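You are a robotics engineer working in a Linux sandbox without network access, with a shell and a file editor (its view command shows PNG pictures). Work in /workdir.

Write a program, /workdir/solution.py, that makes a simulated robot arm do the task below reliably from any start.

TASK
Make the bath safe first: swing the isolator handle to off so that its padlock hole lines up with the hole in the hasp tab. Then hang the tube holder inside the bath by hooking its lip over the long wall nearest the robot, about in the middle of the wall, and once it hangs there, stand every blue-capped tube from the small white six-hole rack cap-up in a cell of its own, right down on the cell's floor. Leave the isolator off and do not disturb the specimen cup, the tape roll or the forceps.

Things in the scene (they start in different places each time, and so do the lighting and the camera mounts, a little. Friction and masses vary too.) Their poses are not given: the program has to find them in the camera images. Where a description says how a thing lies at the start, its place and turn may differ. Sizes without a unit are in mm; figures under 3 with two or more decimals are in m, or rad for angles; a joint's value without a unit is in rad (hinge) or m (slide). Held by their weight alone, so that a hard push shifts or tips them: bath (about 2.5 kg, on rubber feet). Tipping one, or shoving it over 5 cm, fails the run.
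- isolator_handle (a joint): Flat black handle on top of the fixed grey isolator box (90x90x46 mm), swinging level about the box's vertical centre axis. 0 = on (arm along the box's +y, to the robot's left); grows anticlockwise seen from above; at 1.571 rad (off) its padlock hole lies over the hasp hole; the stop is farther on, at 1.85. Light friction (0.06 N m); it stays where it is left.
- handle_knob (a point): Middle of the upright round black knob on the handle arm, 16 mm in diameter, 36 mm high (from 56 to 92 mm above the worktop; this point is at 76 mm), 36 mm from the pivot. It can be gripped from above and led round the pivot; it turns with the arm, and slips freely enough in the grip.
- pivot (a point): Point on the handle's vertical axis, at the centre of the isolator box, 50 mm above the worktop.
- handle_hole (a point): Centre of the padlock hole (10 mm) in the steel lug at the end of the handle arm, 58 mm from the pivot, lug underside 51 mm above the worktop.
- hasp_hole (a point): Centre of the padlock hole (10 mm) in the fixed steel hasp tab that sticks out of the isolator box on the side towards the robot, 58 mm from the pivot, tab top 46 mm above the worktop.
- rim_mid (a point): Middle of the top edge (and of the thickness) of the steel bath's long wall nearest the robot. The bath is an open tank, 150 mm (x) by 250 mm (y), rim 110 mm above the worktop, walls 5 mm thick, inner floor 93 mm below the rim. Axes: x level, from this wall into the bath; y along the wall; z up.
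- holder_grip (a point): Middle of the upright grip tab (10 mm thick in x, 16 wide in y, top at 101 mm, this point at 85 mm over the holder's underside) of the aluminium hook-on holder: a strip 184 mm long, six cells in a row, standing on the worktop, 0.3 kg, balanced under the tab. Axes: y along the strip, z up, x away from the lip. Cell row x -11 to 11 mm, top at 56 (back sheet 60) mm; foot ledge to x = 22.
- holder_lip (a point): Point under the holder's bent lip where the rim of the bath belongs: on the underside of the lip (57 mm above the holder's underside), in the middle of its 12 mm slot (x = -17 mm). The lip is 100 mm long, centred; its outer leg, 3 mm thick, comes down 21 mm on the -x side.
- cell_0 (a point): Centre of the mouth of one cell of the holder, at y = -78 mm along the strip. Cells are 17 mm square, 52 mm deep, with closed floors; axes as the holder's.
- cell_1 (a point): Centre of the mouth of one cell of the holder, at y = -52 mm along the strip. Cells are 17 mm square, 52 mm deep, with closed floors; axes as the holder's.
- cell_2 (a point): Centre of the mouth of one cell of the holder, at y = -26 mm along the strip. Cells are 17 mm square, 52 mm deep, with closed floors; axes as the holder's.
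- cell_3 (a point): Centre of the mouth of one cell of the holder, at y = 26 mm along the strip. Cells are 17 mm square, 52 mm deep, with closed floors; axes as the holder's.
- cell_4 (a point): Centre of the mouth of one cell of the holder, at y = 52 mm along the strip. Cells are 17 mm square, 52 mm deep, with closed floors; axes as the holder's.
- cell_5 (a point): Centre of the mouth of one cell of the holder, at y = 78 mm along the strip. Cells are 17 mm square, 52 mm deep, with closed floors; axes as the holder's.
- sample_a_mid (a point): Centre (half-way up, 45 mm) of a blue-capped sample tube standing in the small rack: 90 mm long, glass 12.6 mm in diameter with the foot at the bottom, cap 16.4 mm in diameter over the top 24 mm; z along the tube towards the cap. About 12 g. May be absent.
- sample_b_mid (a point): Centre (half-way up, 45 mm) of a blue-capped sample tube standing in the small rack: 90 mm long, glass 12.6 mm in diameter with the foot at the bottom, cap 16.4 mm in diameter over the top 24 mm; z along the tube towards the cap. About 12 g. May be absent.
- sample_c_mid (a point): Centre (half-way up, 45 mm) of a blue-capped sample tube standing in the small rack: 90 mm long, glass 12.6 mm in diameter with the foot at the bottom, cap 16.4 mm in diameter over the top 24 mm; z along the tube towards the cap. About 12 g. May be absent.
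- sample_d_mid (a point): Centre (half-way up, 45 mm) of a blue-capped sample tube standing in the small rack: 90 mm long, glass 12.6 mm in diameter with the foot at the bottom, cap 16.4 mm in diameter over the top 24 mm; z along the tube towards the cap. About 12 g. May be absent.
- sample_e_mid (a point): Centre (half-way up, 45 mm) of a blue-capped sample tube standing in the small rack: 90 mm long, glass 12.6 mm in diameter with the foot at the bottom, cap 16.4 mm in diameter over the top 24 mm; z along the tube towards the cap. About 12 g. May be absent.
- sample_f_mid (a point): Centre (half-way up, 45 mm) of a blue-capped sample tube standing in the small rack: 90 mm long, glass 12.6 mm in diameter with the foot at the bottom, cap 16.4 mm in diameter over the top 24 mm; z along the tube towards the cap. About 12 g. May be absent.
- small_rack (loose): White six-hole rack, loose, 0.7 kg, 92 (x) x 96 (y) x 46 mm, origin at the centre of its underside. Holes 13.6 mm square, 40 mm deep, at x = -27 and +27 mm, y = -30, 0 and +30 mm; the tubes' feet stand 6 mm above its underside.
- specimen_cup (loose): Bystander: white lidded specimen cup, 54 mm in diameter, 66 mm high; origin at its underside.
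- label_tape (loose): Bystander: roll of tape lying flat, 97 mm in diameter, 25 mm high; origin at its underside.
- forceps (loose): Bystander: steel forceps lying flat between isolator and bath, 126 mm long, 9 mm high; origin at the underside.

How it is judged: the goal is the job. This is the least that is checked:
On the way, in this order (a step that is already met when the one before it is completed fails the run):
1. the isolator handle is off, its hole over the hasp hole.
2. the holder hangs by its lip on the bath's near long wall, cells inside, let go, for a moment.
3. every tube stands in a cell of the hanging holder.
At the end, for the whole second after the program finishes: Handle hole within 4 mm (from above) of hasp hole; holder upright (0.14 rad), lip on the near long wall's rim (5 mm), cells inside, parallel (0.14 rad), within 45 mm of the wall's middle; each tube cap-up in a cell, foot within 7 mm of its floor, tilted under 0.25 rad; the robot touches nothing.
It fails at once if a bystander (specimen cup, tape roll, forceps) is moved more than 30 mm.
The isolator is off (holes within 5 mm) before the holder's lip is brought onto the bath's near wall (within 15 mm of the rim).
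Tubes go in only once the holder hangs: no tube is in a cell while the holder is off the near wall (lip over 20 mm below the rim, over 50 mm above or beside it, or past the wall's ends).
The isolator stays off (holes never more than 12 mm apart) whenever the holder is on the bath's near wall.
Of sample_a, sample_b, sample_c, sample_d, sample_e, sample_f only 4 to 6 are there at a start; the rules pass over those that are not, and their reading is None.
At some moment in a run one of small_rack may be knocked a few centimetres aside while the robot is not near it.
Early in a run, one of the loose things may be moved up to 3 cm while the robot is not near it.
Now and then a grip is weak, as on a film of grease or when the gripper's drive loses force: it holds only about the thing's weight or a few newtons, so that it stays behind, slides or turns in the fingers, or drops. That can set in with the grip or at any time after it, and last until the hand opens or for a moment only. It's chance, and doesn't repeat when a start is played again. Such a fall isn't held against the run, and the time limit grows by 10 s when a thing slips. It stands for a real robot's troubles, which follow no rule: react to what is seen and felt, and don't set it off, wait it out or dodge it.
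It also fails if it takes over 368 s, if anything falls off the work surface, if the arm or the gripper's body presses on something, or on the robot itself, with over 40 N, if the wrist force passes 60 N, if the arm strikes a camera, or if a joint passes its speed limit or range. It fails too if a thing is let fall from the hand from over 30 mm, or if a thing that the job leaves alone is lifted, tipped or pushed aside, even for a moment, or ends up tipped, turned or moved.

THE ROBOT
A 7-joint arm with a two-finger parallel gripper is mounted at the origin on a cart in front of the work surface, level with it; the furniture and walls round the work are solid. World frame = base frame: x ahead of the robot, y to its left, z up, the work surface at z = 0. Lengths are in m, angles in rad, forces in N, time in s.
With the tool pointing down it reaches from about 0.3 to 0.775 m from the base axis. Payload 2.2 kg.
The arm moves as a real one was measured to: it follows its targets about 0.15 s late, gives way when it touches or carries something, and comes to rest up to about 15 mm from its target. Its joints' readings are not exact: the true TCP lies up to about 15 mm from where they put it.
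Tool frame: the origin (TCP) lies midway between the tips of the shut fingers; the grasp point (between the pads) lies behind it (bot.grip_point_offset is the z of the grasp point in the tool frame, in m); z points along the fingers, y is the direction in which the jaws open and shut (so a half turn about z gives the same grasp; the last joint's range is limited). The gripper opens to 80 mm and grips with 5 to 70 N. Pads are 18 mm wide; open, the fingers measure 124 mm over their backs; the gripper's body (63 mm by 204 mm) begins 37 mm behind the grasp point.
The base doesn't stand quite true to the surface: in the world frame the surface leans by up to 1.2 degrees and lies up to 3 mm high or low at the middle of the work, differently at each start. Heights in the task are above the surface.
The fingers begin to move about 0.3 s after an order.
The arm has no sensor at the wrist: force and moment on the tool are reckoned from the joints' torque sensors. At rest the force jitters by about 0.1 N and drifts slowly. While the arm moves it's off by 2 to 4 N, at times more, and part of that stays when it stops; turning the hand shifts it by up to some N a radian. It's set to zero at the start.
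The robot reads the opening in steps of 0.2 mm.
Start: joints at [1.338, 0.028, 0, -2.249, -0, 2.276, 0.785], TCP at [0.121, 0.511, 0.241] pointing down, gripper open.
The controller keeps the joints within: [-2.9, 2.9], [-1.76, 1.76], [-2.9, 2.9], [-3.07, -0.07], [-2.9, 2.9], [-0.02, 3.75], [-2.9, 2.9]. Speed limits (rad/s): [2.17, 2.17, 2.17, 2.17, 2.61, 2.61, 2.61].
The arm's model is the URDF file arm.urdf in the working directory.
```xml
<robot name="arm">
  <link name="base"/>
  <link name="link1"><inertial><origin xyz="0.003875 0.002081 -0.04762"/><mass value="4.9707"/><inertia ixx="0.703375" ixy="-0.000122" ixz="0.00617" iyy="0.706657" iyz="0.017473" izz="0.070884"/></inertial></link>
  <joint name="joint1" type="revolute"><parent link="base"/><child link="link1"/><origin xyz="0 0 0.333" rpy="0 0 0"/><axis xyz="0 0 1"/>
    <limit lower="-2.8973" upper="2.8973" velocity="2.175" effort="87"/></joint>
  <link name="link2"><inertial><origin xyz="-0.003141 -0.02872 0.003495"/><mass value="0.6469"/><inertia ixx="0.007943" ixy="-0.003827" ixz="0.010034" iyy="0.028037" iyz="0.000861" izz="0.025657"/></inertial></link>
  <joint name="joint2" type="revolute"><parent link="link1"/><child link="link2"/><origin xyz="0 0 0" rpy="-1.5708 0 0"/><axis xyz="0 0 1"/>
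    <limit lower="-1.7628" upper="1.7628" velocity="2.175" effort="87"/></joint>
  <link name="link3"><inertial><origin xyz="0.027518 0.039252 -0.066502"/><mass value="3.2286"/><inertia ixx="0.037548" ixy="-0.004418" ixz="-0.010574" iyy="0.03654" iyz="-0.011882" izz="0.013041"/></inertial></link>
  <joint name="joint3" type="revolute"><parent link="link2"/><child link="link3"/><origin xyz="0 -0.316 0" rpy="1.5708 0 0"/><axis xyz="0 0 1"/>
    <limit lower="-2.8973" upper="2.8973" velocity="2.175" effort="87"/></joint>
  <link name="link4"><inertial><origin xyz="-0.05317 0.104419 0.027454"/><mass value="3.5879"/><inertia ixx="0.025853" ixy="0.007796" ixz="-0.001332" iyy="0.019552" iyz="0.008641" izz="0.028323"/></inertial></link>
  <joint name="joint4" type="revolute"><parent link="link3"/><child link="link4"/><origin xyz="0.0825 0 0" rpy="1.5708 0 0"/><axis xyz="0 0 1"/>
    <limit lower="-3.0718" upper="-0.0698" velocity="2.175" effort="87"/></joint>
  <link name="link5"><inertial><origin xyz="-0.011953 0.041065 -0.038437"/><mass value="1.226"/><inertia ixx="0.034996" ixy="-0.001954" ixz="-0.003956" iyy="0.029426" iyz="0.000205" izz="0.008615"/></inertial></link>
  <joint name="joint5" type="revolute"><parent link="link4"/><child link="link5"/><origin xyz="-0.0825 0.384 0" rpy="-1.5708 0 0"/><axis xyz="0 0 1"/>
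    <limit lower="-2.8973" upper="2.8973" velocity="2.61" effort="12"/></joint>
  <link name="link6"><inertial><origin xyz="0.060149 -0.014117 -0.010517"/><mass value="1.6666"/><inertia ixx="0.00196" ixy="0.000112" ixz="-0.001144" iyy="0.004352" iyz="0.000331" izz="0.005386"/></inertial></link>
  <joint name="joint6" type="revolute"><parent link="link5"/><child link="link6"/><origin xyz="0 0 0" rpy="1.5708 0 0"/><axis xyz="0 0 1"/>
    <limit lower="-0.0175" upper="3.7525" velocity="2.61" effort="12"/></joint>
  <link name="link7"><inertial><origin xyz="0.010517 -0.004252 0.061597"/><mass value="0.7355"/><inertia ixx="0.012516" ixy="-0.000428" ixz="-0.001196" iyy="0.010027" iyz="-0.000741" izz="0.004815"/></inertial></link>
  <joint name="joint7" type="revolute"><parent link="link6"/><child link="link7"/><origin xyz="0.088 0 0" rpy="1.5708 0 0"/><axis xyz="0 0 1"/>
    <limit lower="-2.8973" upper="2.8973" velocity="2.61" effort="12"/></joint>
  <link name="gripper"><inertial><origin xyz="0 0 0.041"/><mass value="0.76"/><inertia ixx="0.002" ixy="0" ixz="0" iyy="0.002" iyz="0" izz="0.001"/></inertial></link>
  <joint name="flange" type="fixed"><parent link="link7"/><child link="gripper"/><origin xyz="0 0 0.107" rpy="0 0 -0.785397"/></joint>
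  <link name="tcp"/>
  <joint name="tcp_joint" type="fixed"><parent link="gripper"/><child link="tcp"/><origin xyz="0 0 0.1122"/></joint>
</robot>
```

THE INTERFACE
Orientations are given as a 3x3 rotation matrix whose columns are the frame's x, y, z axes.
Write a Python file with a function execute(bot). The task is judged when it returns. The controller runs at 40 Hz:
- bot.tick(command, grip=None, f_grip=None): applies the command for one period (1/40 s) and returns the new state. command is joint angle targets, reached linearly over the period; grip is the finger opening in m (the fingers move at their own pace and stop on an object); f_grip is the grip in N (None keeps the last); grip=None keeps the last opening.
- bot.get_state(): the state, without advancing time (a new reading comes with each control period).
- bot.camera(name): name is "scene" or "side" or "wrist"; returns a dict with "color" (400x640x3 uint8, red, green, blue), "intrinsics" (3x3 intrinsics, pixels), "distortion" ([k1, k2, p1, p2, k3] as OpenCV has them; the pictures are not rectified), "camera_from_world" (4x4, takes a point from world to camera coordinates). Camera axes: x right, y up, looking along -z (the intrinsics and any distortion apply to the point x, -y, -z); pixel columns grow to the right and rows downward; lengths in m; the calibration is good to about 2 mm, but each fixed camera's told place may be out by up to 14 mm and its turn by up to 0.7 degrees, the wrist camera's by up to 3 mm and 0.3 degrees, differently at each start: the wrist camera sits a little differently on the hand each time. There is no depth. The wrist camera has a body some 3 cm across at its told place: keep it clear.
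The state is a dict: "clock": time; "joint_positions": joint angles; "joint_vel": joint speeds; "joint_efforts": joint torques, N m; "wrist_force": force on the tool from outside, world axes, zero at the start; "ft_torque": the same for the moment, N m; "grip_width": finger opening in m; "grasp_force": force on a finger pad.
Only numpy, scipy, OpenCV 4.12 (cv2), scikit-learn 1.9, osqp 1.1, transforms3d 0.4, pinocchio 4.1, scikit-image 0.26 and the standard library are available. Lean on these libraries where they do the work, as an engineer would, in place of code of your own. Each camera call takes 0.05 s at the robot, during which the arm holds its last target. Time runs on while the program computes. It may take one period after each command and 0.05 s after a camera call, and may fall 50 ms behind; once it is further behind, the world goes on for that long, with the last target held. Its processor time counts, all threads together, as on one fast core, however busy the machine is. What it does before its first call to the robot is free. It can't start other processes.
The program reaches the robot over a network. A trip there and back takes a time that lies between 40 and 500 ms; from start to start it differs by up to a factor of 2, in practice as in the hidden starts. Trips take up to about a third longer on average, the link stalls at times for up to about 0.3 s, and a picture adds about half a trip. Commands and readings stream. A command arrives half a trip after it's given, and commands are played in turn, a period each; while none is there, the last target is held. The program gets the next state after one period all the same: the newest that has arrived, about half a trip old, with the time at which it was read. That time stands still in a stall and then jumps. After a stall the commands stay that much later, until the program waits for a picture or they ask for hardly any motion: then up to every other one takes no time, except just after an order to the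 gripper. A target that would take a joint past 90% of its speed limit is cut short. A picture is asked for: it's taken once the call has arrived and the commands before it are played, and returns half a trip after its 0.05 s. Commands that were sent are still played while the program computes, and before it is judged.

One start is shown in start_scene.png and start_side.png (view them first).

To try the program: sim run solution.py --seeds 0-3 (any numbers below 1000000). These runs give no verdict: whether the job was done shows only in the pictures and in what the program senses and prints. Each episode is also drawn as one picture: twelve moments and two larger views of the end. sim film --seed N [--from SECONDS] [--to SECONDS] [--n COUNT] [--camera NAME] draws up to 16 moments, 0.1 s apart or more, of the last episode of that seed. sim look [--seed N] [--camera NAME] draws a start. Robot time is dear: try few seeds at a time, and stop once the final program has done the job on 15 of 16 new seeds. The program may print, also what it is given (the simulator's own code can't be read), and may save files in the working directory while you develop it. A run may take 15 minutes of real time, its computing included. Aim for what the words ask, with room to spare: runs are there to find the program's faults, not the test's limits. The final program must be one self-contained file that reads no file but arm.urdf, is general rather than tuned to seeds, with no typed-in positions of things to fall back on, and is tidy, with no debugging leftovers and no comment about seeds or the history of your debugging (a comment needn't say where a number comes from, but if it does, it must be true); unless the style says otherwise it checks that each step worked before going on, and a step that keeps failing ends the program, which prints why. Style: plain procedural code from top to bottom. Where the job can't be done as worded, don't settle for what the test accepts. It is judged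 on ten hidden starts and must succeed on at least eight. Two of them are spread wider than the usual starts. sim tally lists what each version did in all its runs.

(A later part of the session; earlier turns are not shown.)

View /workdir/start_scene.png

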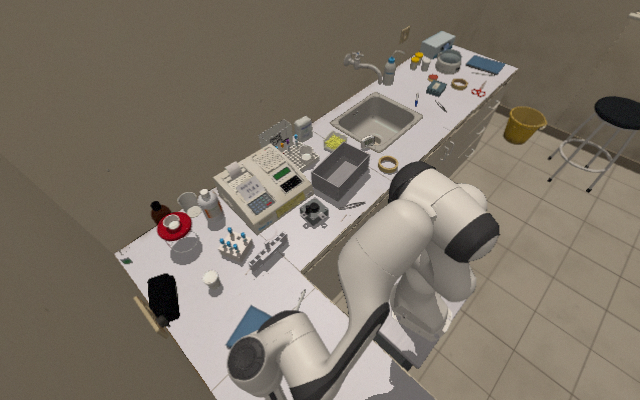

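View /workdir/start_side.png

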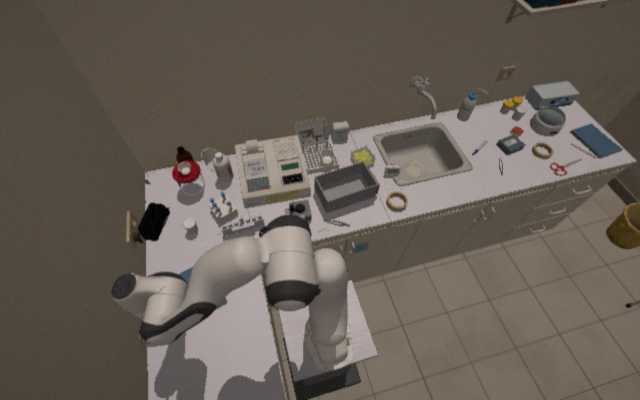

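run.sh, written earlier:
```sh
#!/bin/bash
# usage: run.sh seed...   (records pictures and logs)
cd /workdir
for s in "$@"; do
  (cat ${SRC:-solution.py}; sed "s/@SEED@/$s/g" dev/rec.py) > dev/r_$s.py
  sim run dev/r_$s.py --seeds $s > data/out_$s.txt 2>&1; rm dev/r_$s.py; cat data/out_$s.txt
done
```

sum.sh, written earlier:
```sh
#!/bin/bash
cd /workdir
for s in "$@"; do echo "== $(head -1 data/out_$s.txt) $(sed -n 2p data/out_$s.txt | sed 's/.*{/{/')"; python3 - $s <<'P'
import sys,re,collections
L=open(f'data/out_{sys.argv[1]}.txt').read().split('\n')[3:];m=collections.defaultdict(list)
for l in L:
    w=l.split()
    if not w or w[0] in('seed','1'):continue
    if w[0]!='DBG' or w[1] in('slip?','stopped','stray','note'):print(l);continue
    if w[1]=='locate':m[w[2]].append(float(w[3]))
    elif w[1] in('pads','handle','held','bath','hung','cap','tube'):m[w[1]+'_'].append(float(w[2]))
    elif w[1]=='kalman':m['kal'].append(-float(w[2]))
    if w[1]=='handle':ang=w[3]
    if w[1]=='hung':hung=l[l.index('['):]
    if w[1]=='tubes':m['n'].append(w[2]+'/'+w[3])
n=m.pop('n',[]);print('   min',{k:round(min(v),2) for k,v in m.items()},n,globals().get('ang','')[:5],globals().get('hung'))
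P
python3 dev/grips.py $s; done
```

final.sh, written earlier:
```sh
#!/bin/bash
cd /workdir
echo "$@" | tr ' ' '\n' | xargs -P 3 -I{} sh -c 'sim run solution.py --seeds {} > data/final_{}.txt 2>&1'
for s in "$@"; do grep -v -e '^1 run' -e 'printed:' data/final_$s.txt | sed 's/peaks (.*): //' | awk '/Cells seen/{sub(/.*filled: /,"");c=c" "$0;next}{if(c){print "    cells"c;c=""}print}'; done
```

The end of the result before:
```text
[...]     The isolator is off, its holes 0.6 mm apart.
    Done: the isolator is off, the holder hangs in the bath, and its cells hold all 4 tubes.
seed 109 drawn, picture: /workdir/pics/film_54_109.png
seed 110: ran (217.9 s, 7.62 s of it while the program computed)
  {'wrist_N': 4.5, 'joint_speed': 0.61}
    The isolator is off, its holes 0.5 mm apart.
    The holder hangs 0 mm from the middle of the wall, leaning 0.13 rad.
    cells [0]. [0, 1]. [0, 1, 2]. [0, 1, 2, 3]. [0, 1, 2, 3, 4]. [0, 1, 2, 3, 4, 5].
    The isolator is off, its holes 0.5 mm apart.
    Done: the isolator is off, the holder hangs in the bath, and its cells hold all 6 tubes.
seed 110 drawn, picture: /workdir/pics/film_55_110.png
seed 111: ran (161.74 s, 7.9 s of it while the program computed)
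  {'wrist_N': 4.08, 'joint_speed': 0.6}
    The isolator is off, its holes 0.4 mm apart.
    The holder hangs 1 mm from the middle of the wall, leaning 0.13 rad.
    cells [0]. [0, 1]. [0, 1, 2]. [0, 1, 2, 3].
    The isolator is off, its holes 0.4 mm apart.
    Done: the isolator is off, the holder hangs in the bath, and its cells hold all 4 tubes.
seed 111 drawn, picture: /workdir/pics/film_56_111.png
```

```bash
cd /workdir && dev/final.sh 112 113 114 115
```

```text
seed 112: ran (222.17 s, 7.55 s of it while the program computed)
  {'wrist_N': 12.64, 'joint_speed': 0.58}
    The isolator is off, its holes 0.5 mm apart.
    The holder hangs 0 mm from the middle of the wall, leaning 0.13 rad.
    The tube did not come up.
    cells [0]. [0, 1]. [0, 1, 2].
    The tube did not come up.
    cells [0, 1, 2, 3]. [0, 1, 2, 3, 4]. [0, 1, 2, 3, 4, 5].
    The isolator is off, its holes 0.5 mm apart.
    Done: the isolator is off, the holder hangs in the bath, and its cells hold all 6 tubes.
seed 112 drawn, picture: /workdir/pics/film_59_112.png
seed 113: ran (212.75 s, 7.43 s of it while the program computed)
  {'wrist_N': 3.98, 'joint_speed': 0.61}
    The isolator is off, its holes 0.6 mm apart.
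    The holder hangs 0 mm from the middle of the wall, leaning 0.14 rad.
    cells [0]. [0, 1]. [0, 1, 2]. [0, 1, 2, 3]. [0, 1, 2, 3, 4]. [0, 1, 2, 3, 4, 5].
    The isolator is off, its holes 0.6 mm apart.
    Done: the isolator is off, the holder hangs in the bath, and its cells hold all 6 tubes.
seed 113 drawn, picture: /workdir/pics/film_58_113.png
seed 114: ran (194.82 s, 7.32 s of it while the program computed)
  {'wrist_N': 3.93, 'joint_speed': 0.59}
    The isolator is off, its holes 0.5 mm apart.
    The holder hangs 0 mm from the middle of the wall, leaning 0.13 rad.
    cells [0]. [0, 1]. [0, 1, 2]. [0, 1, 2, 3]. [0, 1, 2, 3, 4].
    The isolator is off, its holes 0.5 mm apart.
    Done: the isolator is off, the holder hangs in the bath, and its cells hold all 5 tubes.
seed 114 drawn, picture: /workdir/pics/film_57_114.png
seed 115: ran (220.31 s, 7.47 s of it while the program computed)
  {'wrist_N': 4.08, 'joint_speed': 0.6}
    The isolator is off, its holes 0.4 mm apart.
    The holder hangs 1 mm from the middle of the wall, leaning 0.13 rad.
    The tube did not come up.
    cells [0]. [0, 1]. [0, 1, 2]. [0, 1, 2, 3]. [0, 1, 2, 3, 4]. [0, 1, 2, 3, 4, 5].
    The isolator is off, its holes 0.4 mm apart.
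    Done: the isolator is off, the holder hangs in the bath, and its cells hold all 6 tubes.
seed 115 drawn, picture: /workdir/pics/film_60_115.png
```

```bash
cd /workdir && python3 - <<'E'
import subprocess,re,cv2,numpy as np,glob
ends=[];bys=[]
for s in range(100,116):
    txt=open(f'data/final_{s}.txt').read();T=float(re.search(r'ran \(([\d.]+) s',txt).group(1))
    im=cv2.imread(re.search(r'picture: (\S+)',txt).group(1))
    side=cv2.resize(im[675+150:675+330,600+110:600+470],None,fx=1.3,fy=1.3,interpolation=cv2.INTER_CUBIC);cv2.putText(side,str(s),(3,16),0,.6,(0,255,255),2);bys.append(side)
    out=subprocess.run(f'sim film --seed {s} --from {T-9.5:.1f} --to {T-6.5:.1f} --n 4 --camera wrist',shell=True,capture_output=True,text=True).stdout
    w=cv2.imread(re.search(r'picture: (\S+)',out).group(1));cv2.imwrite(f'/tmp/w{s}.png',w);ends.append(w)
print(ends[0].shape)
cv2.imwrite('/tmp/b.png',np.vstack([np.hstack(bys[i*4:i*4+4]) for i in range(4)]))
t=[]
for s,w in zip(range(100,116),ends):
    W=w.shape[1]//4 if w.shape[1]>2*w.shape[0] else w.shape[1]//2; H=w.shape[0] if w.shape[1]>2*w.shape[0] else w.shape[0]//2
    c=cv2.resize(w[:H,W:2*W],(464,348),interpolation=cv2.INTER_CUBIC);cv2.putText(c,str(s),(3,40),0,.6,(0,0,255),2);t.append(c)
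cv2.imwrite('/tmp/a.png',np.vstack([np.hstack(t[i*4:i*4+4]) for i in range(4)]))
E
```

View /tmp/a.png

View /tmp/b.png

View /workdir/pics/film_59_112.png

```text
(900, 1200, 3)
```

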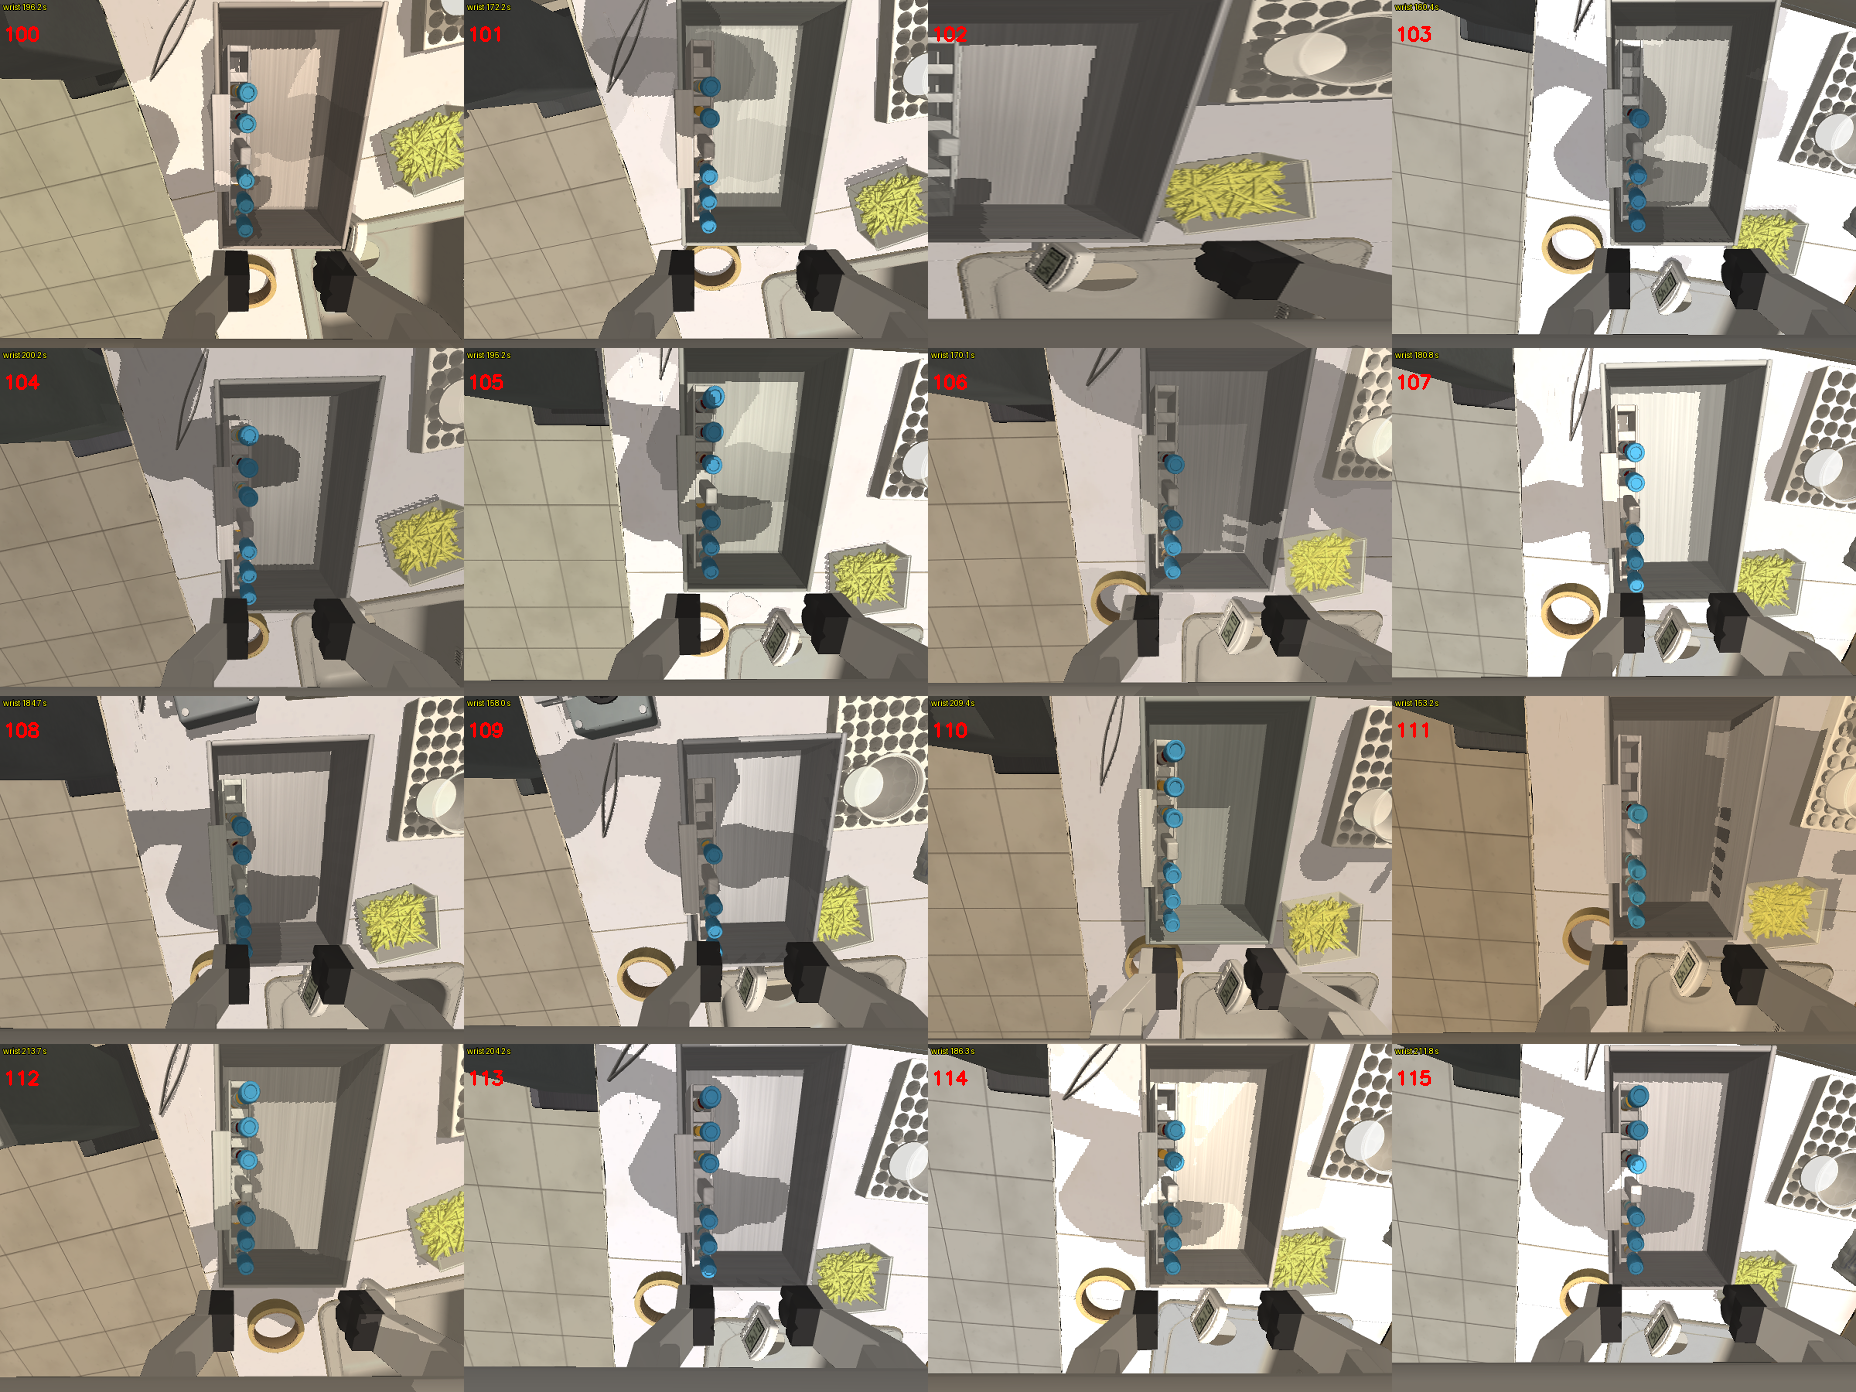

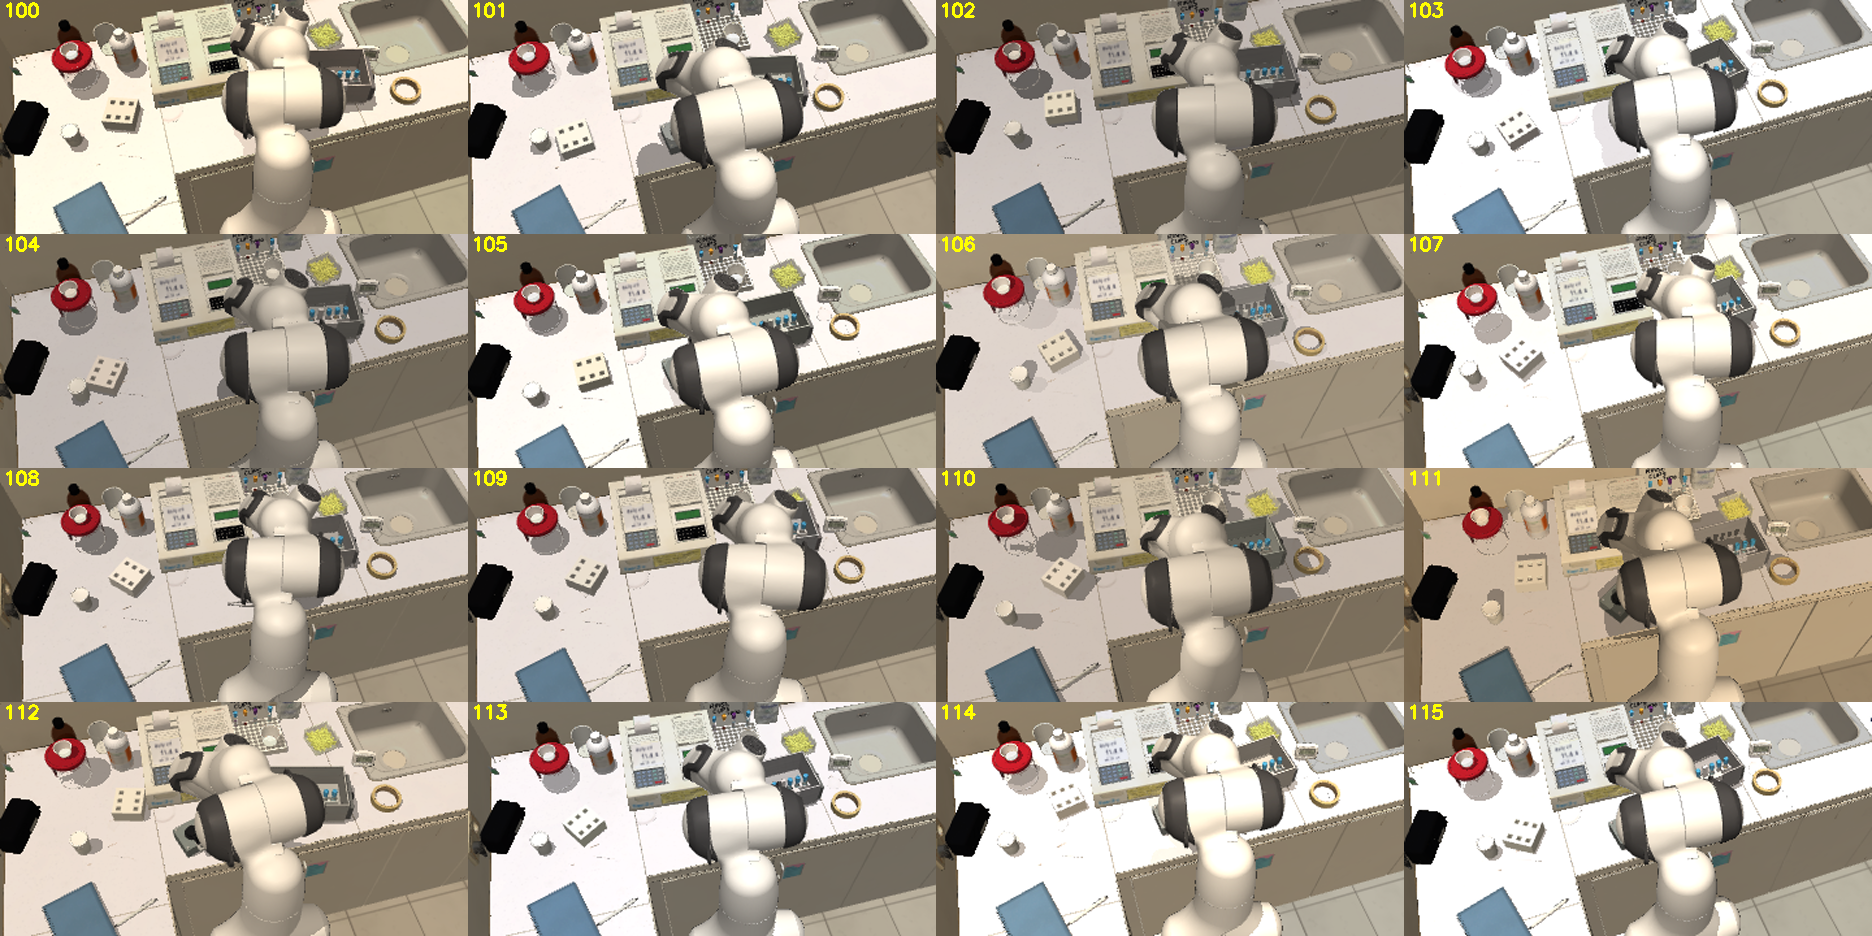

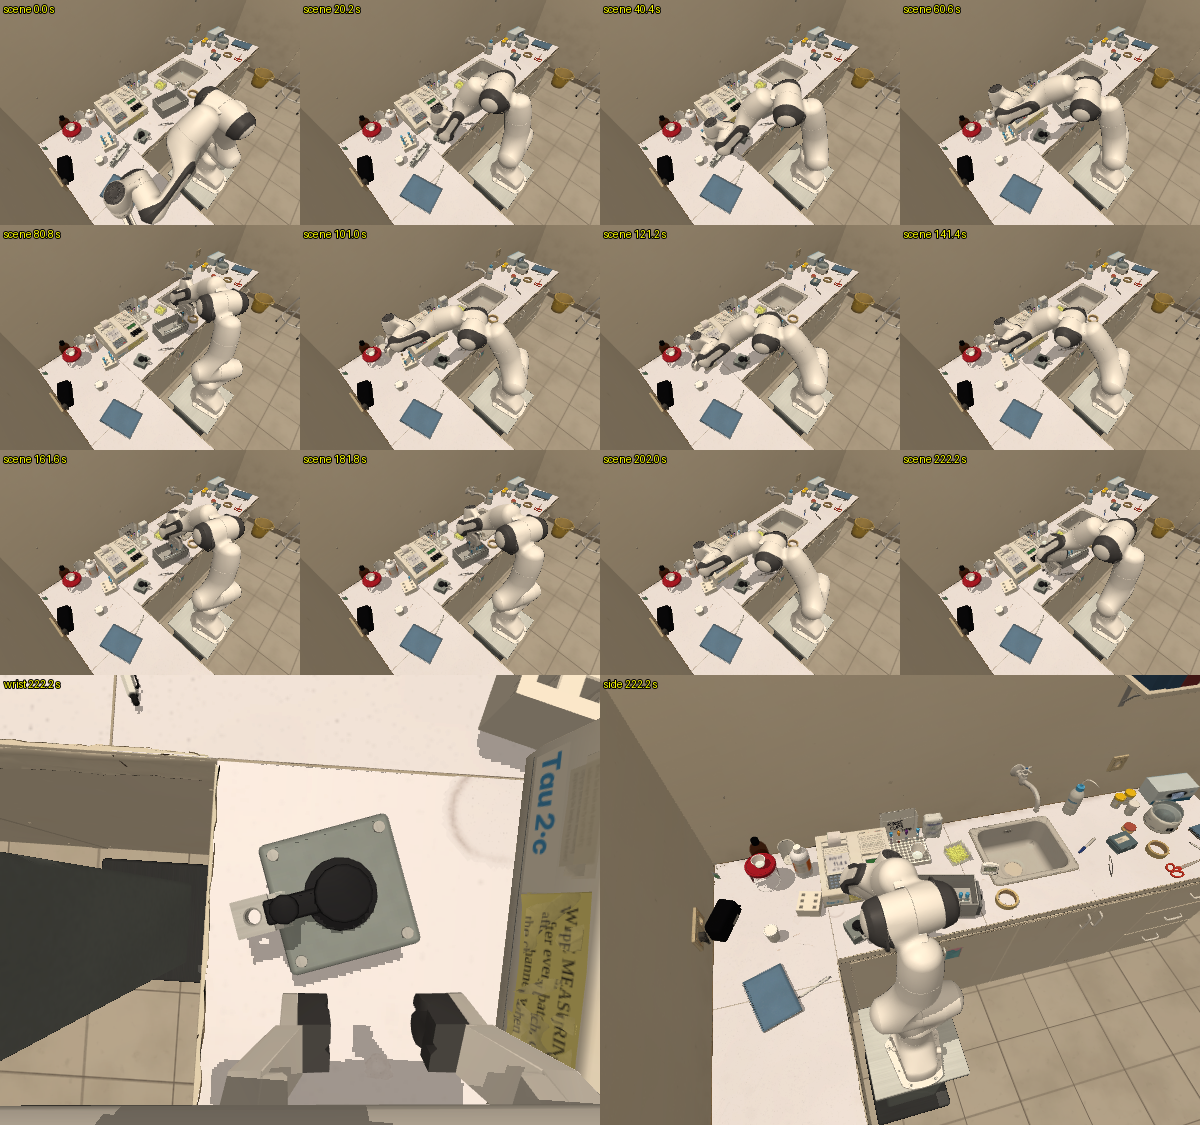

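```bash
cd /workdir && SRC=dev/solution_dbg.py dev/run.sh 112 >/dev/null; dev/sum.sh 112; grep -e " cap " -e stopped -e "come up" data/out_112.txt; python3 - <<'E'
import sys; sys.path.insert(0,'/workdir/dev')
from ov import *
log,pics,fits=load(112);bel=pics[-1]['belief']
F=np.array([l[1]['wrist_force'] for l in log]);n=norm(F,axis=1);last=-99
for i in np.flatnonzero(n>5.5):
    if i-last>20:
        j=i+n[i:i+20].argmax();st=log[j][1];T=tool_pose(bel,np.array(st['joint_positions']))
        print(round(st['clock'],1),F[j],np.array(st['ft_torque']),T[:3,3]*1e3,round(yaw_of(T),2),st['grip_width'],[k for k,p in enumerate(pics) if p['i']<=j][-1])
    last=i
E
```

```text
== seed 112: ran (222.5 s, 7.58 s of it while the program computed) {'wrist_N': 12.83, 'joint_speed': 0.58}
    DBG note cluster 6 [0.6 0.3]
    The isolator is off, its holes 0.5 mm apart.
    The holder hangs 0 mm from the middle of the wall, leaning 0.13 rad.
    DBG stopped [-3.43 -0.39  5.92] 64.6333
    The tube did not come up.
    Cells seen filled: [0].
    Cells seen filled: [0, 1].
    Cells seen filled: [0, 1, 2].
    DBG stopped [-4.   -1.01  6.23] 143.5667
    The tube did not come up.
    Cells seen filled: [0, 1, 2, 3].
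    Cells seen filled: [0, 1, 2, 3, 4].
    Cells seen filled: [0, 1, 2, 3, 4, 5].
    The isolator is off, its holes 0.6 mm apart.
    Done: the isolator is off, the holder hangs in the bath, and its cells hold all 6 tubes.
   min {'pads_': 0.95, 'kal': -3.5, 'isolator': 0.7, 'handle_': 0.8, 'bath': 0.98, 'holder': 0.81, 'held_': 0.73, 'bath_': 0.88, 'hung_': 0.76, 'cap_': 0.56, 'tube_': 0.71} ['6/0', '6/0', '5/1', '4/2', '3/3', '3/3', '2/4', '1/5', '0/6'] 1.561 [  3.62  -0.49  -0.17  -1.18 134.34   0.01]
112 20s:F20.0-20.0/w15.5-15.5 41s:F60.0-60.0/w9.6-9.6 73s:F25.0-25.0/w15.7-15.7 97s:F25.0-25.0/w15.7-15.7 120s:F25.0-25.0/w15.7-15.7 153s:F25.0-25.0/w15.7-15.7 176s:F25.0-25.0/w15.7-15.7 199s:F0.9-25.0/w15.7-16.2
    DBG cap 0.55876935 [-0.34  0.59 -0.44] 0.19999999999999984
    DBG stopped [-3.43 -0.39  5.92] 64.6333
    The tube did not come up.
    DBG cap 0.62669194 [-0.13 -0.76 -0.5 ] 0.19999999999999984
    DBG cap 0.74126875 [-0.59 -0.77 -0.8 ] 0.2999999999999998
    DBG cap 0.8302307 [-0.81 -0.79 -0.74] 0.2999999999999998
    DBG cap 0.72099173 [-0.6  -0.49 -0.45] -0.5
    DBG stopped [-4.   -1.01  6.23] 143.5667
    The tube did not come up.
    DBG cap 0.73858625 [ 0.18  0.29 -0.61] 0.19999999999999984
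    DBG cap 0.7450929 [ 0.23  1.14 -0.58] 0.19999999999999984
    DBG cap 0.74512446 [ 0.18  0.58 -0.61] 0.8999999999999997
64.8 [-4.73 -2.05 12.87] [-0.52  0.81 -0.03] [648.55 229.78  93.08] 0.2 0.03008 17
143.6 [-5.18 -5.07 18.73] [-1.22  1.52  0.36] [648.17 230.2   88.12] -0.5 0.03008 34
```

```bash
cd /workdir && md5sum solution.py; grep -n -i -e DBG -e seed -e "open(" -e pickle solution.py; grep -n -e "^import" -e "^from" solution.py; sim tally | tail -8
```

```text
0566f6d531a56b5675414f0d525f6a75  solution.py
7:from types import SimpleNamespace
9:import cv2
10:import numpy as np
11:import pinocchio as pin
12:from numpy.linalg import inv, norm
13:from scipy.ndimage import uniform_filter1d
14:from scipy.optimize import least_squares
15:from skimage.feature import peak_local_max
version 38, dev/r_44.py: 1 runs, on seeds 44; peak wrist force 4 N, highest fall 0 mm, largest shift of a thing to be left alone 37 mm
version 39, dev/r_45.py: 1 runs, on seeds 45; peak wrist force 3 N, highest fall 1 mm, largest shift of a thing to be left alone 50 mm
version 40, dev/r_46.py: 1 runs, on seeds 46; peak wrist force 5 N, highest fall 1 mm, largest shift of a thing to be left alone 61 mm
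version 41, dev/r_47.py: 1 runs, on seeds 47; peak wrist force 5 N, highest fall 0 mm, largest shift of a thing to be left alone 28 mm
version 42, dev/r_42.py: 1 runs, on seeds 42; peak wrist force 4 N, highest fall 0 mm, largest shift of a thing to be left alone 44 mm
version 43, solution.py as it stands: 16 runs, on seeds 100-115; peak wrist force 13 N, highest fall 1 mm, largest shift of a thing to be left alone 59 mm
version 44, dev/r_102.py: 1 runs, on seeds 102; peak wrist force 4 N, highest fall 0 mm, largest shift of a thing to be left alone 33 mm
version 45, dev/r_112.py: 1 runs, on seeds 112; peak wrist force 13 N, highest fall 1 mm, largest shift of a thing to be left alone 51 mm
```

```bash
cd /workdir && sim tally | sed 's/peak wrist force//; s/largest shift of a thing to be left alone/shift/' | sed -n '22,45p'; python3 - <<'E'
import subprocess,re,cv2,numpy as np
t=[]
for s in range(100,116):
    txt=open(f'data/final_{s}.txt').read();T=float(re.search(r'ran \(([\d.]+) s',txt).group(1))
    if s==102:
        im=cv2.imread(re.search(r'picture: (\S+)',txt).group(1));a,b=[cv2.resize(x,(600,450),interpolation=cv2.INTER_CUBIC) for x in (im[:225,:300],im[450:675,900:])]
    else:
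        out=subprocess.run(f'sim film --seed {s} --from 0 --to {T-0.3:.1f} --n 4 --camera scene',shell=True,capture_output=True,text=True).stdout
        w=cv2.imread(re.search(r'picture: (\S+)',out).group(1));a,b=w[:450,:600],w[450:,600:]
    a,b=[cv2.cvtColor(x,cv2.COLOR_BGR2GRAY)[150:370,120:440] for x in (a,b)]
    c=cv2.resize(np.dstack([b,b,a]),None,fx=1.5,fy=1.5,interpolation=cv2.INTER_CUBIC);cv2.putText(c,str(s),(3,18),0,.6,(0,255,255),2);t.append(c)
cv2.imwrite('/tmp/a.png',np.vstack([np.hstack(t[i*4:i*4+4]) for i in range(4)]))
E
```

View /tmp/a.png

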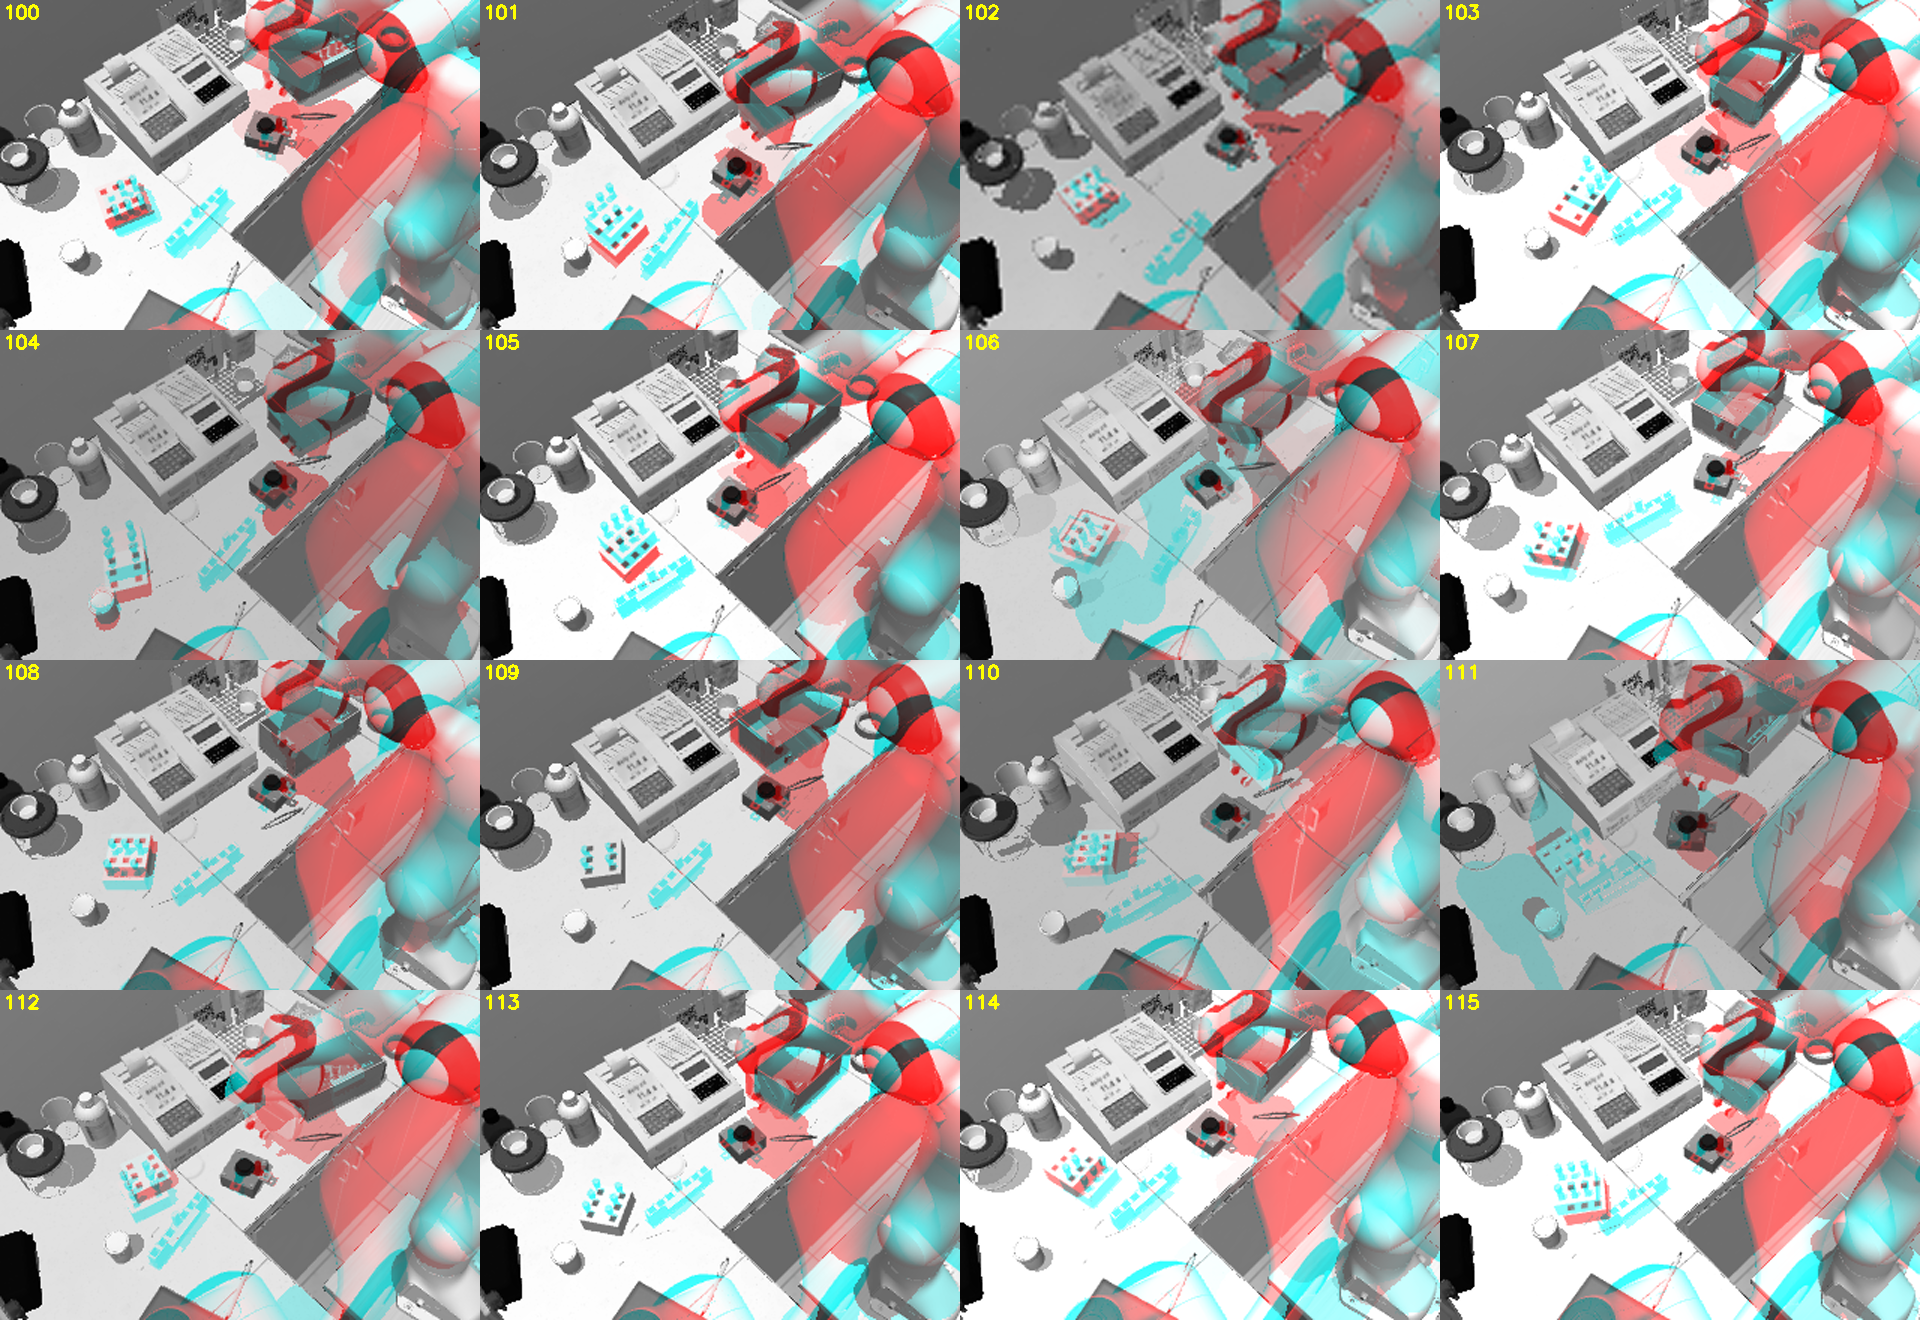

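```bash
cd /workdir && python3 - <<'E'
import subprocess,re,cv2,numpy as np
out=subprocess.run('sim film --seed 104 --from 0 --to 60 --n 16 --camera scene',shell=True,capture_output=True,text=True).stdout
im=cv2.imread(re.search(r'picture: (\S+)',out).group(1))
t=[cv2.resize(im[r*225+80:r*225+190,c*300+60:c*300+210],None,fx=3,fy=3,interpolation=cv2.INTER_CUBIC) for r in range(4) for c in range(4)]
for i,x in enumerate(t):cv2.putText(x,f'{4*i}s',(3,18),0,.6,(0,255,255),2)
cv2.imwrite('/tmp/a.png',np.vstack([np.hstack(t[i*4:i*4+4]) for i in range(4)]))
E
sim tally | sed 's/largest shift of a thing to be left alone/shift/'
```

View /tmp/a.png

```text
versions 1-33: 34 runs
version 34, dev/r_42.py: 1 runs, on seeds 42; peak wrist force 2 N, highest fall 0 mm, shift 44 mm
version 35, dev/r_40.py: 1 runs, on seeds 40; peak wrist force 5 N, highest fall 0 mm, shift 60 mm
version 36, dev/r_41.py: 1 runs, on seeds 41; peak wrist force 5 N, highest fall 0 mm, shift 0 mm
version 37, dev/r_43.py: 1 runs, on seeds 43; peak wrist force 4 N, highest fall 0 mm, shift 62 mm
version 38, dev/r_44.py: 1 runs, on seeds 44; peak wrist force 4 N, highest fall 0 mm, shift 37 mm
version 39, dev/r_45.py: 1 runs, on seeds 45; peak wrist force 3 N, highest fall 1 mm, shift 50 mm
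version 40, dev/r_46.py: 1 runs, on seeds 46; peak wrist force 5 N, highest fall 1 mm, shift 61 mm
version 41, dev/r_47.py: 1 runs, on seeds 47; peak wrist force 5 N, highest fall 0 mm, shift 28 mm
version 42, dev/r_42.py: 1 runs, on seeds 42; peak wrist force 4 N, highest fall 0 mm, shift 44 mm
version 43, solution.py as it stands: 16 runs, on seeds 100-115; peak wrist force 13 N, highest fall 1 mm, shift 59 mm
version 44, dev/r_102.py: 1 runs, on seeds 102; peak wrist force 4 N, highest fall 0 mm, shift 33 mm
version 45, dev/r_112.py: 1 runs, on seeds 112; peak wrist force 13 N, highest fall 1 mm, shift 51 mm
```

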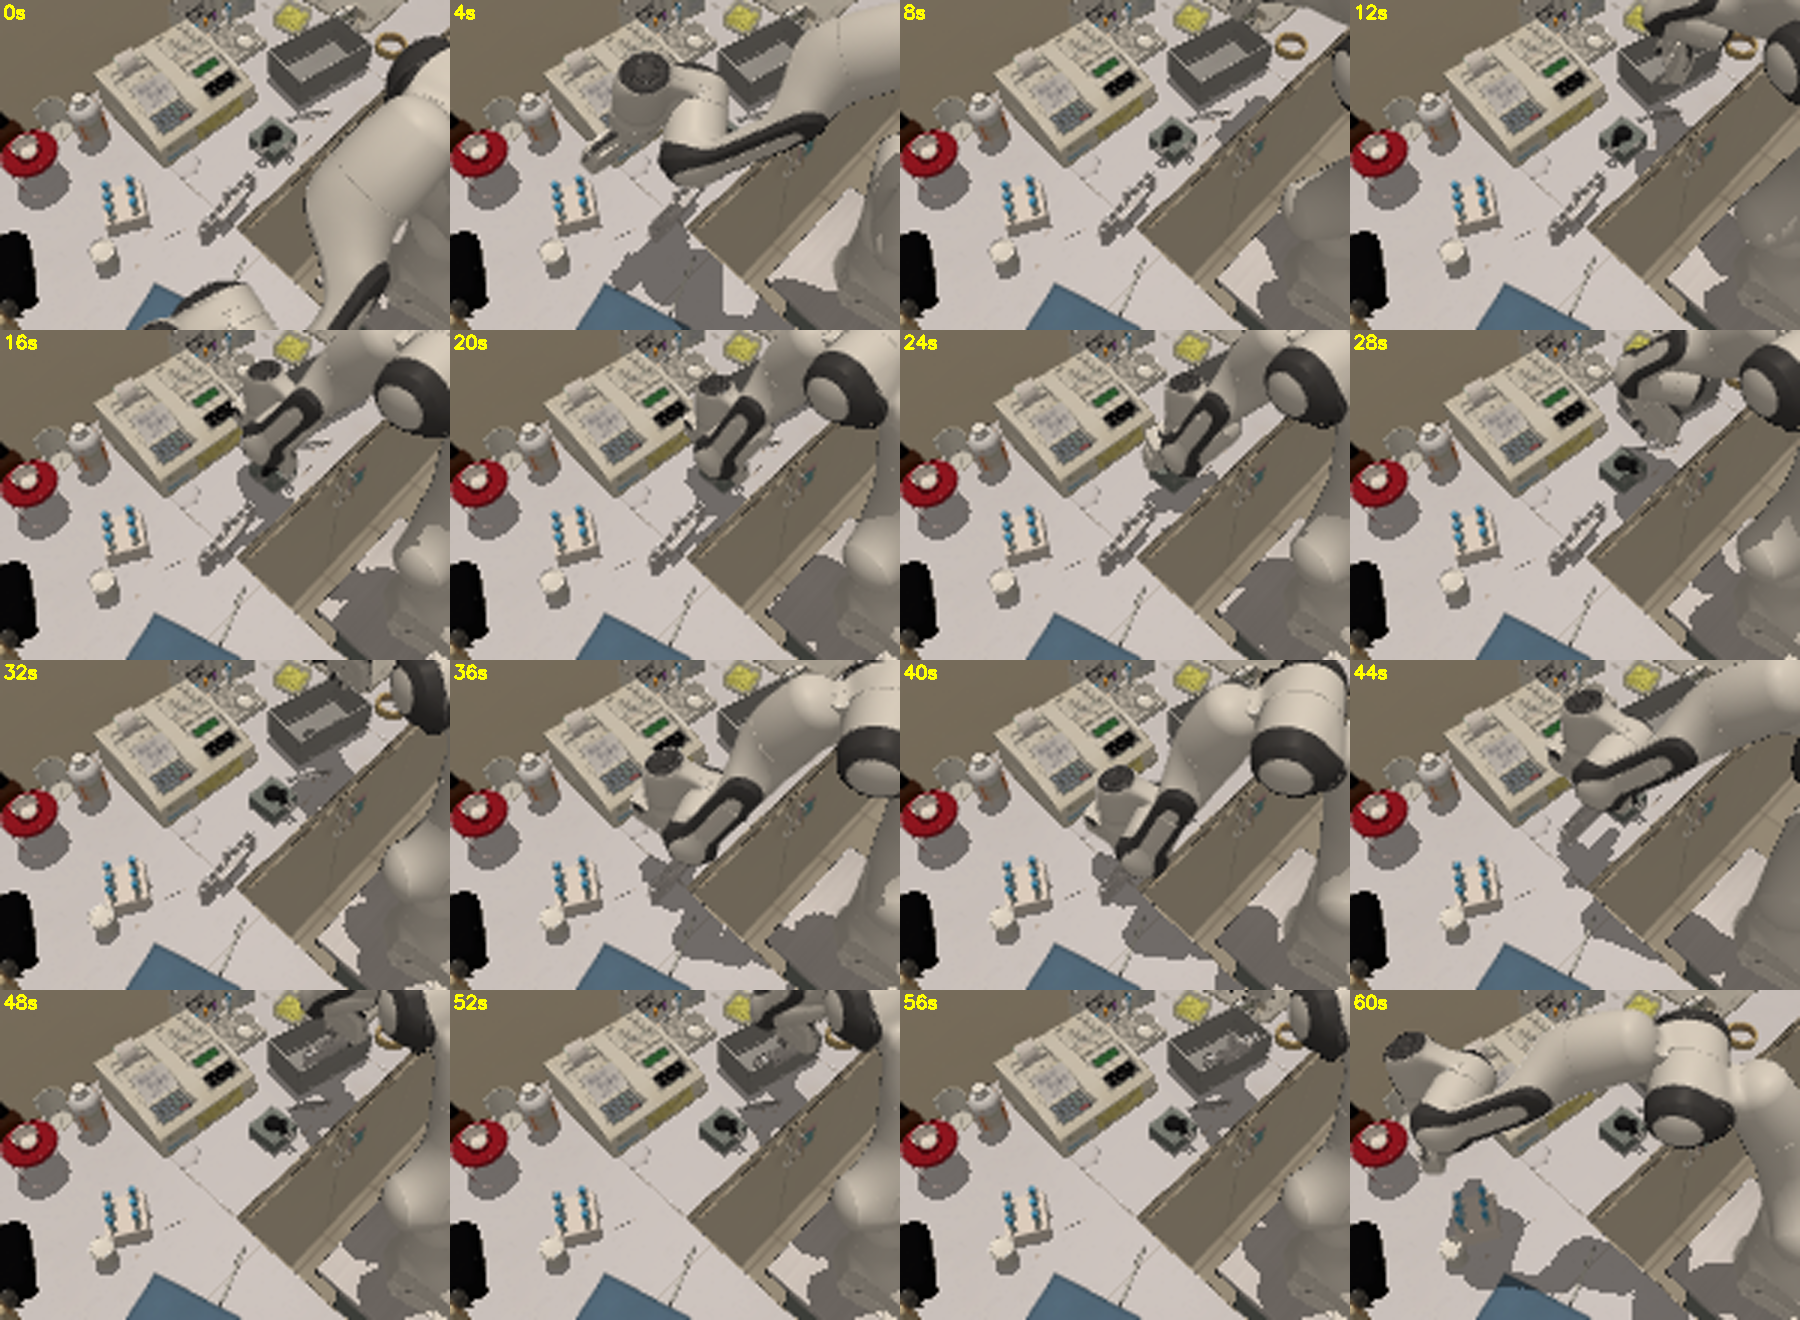

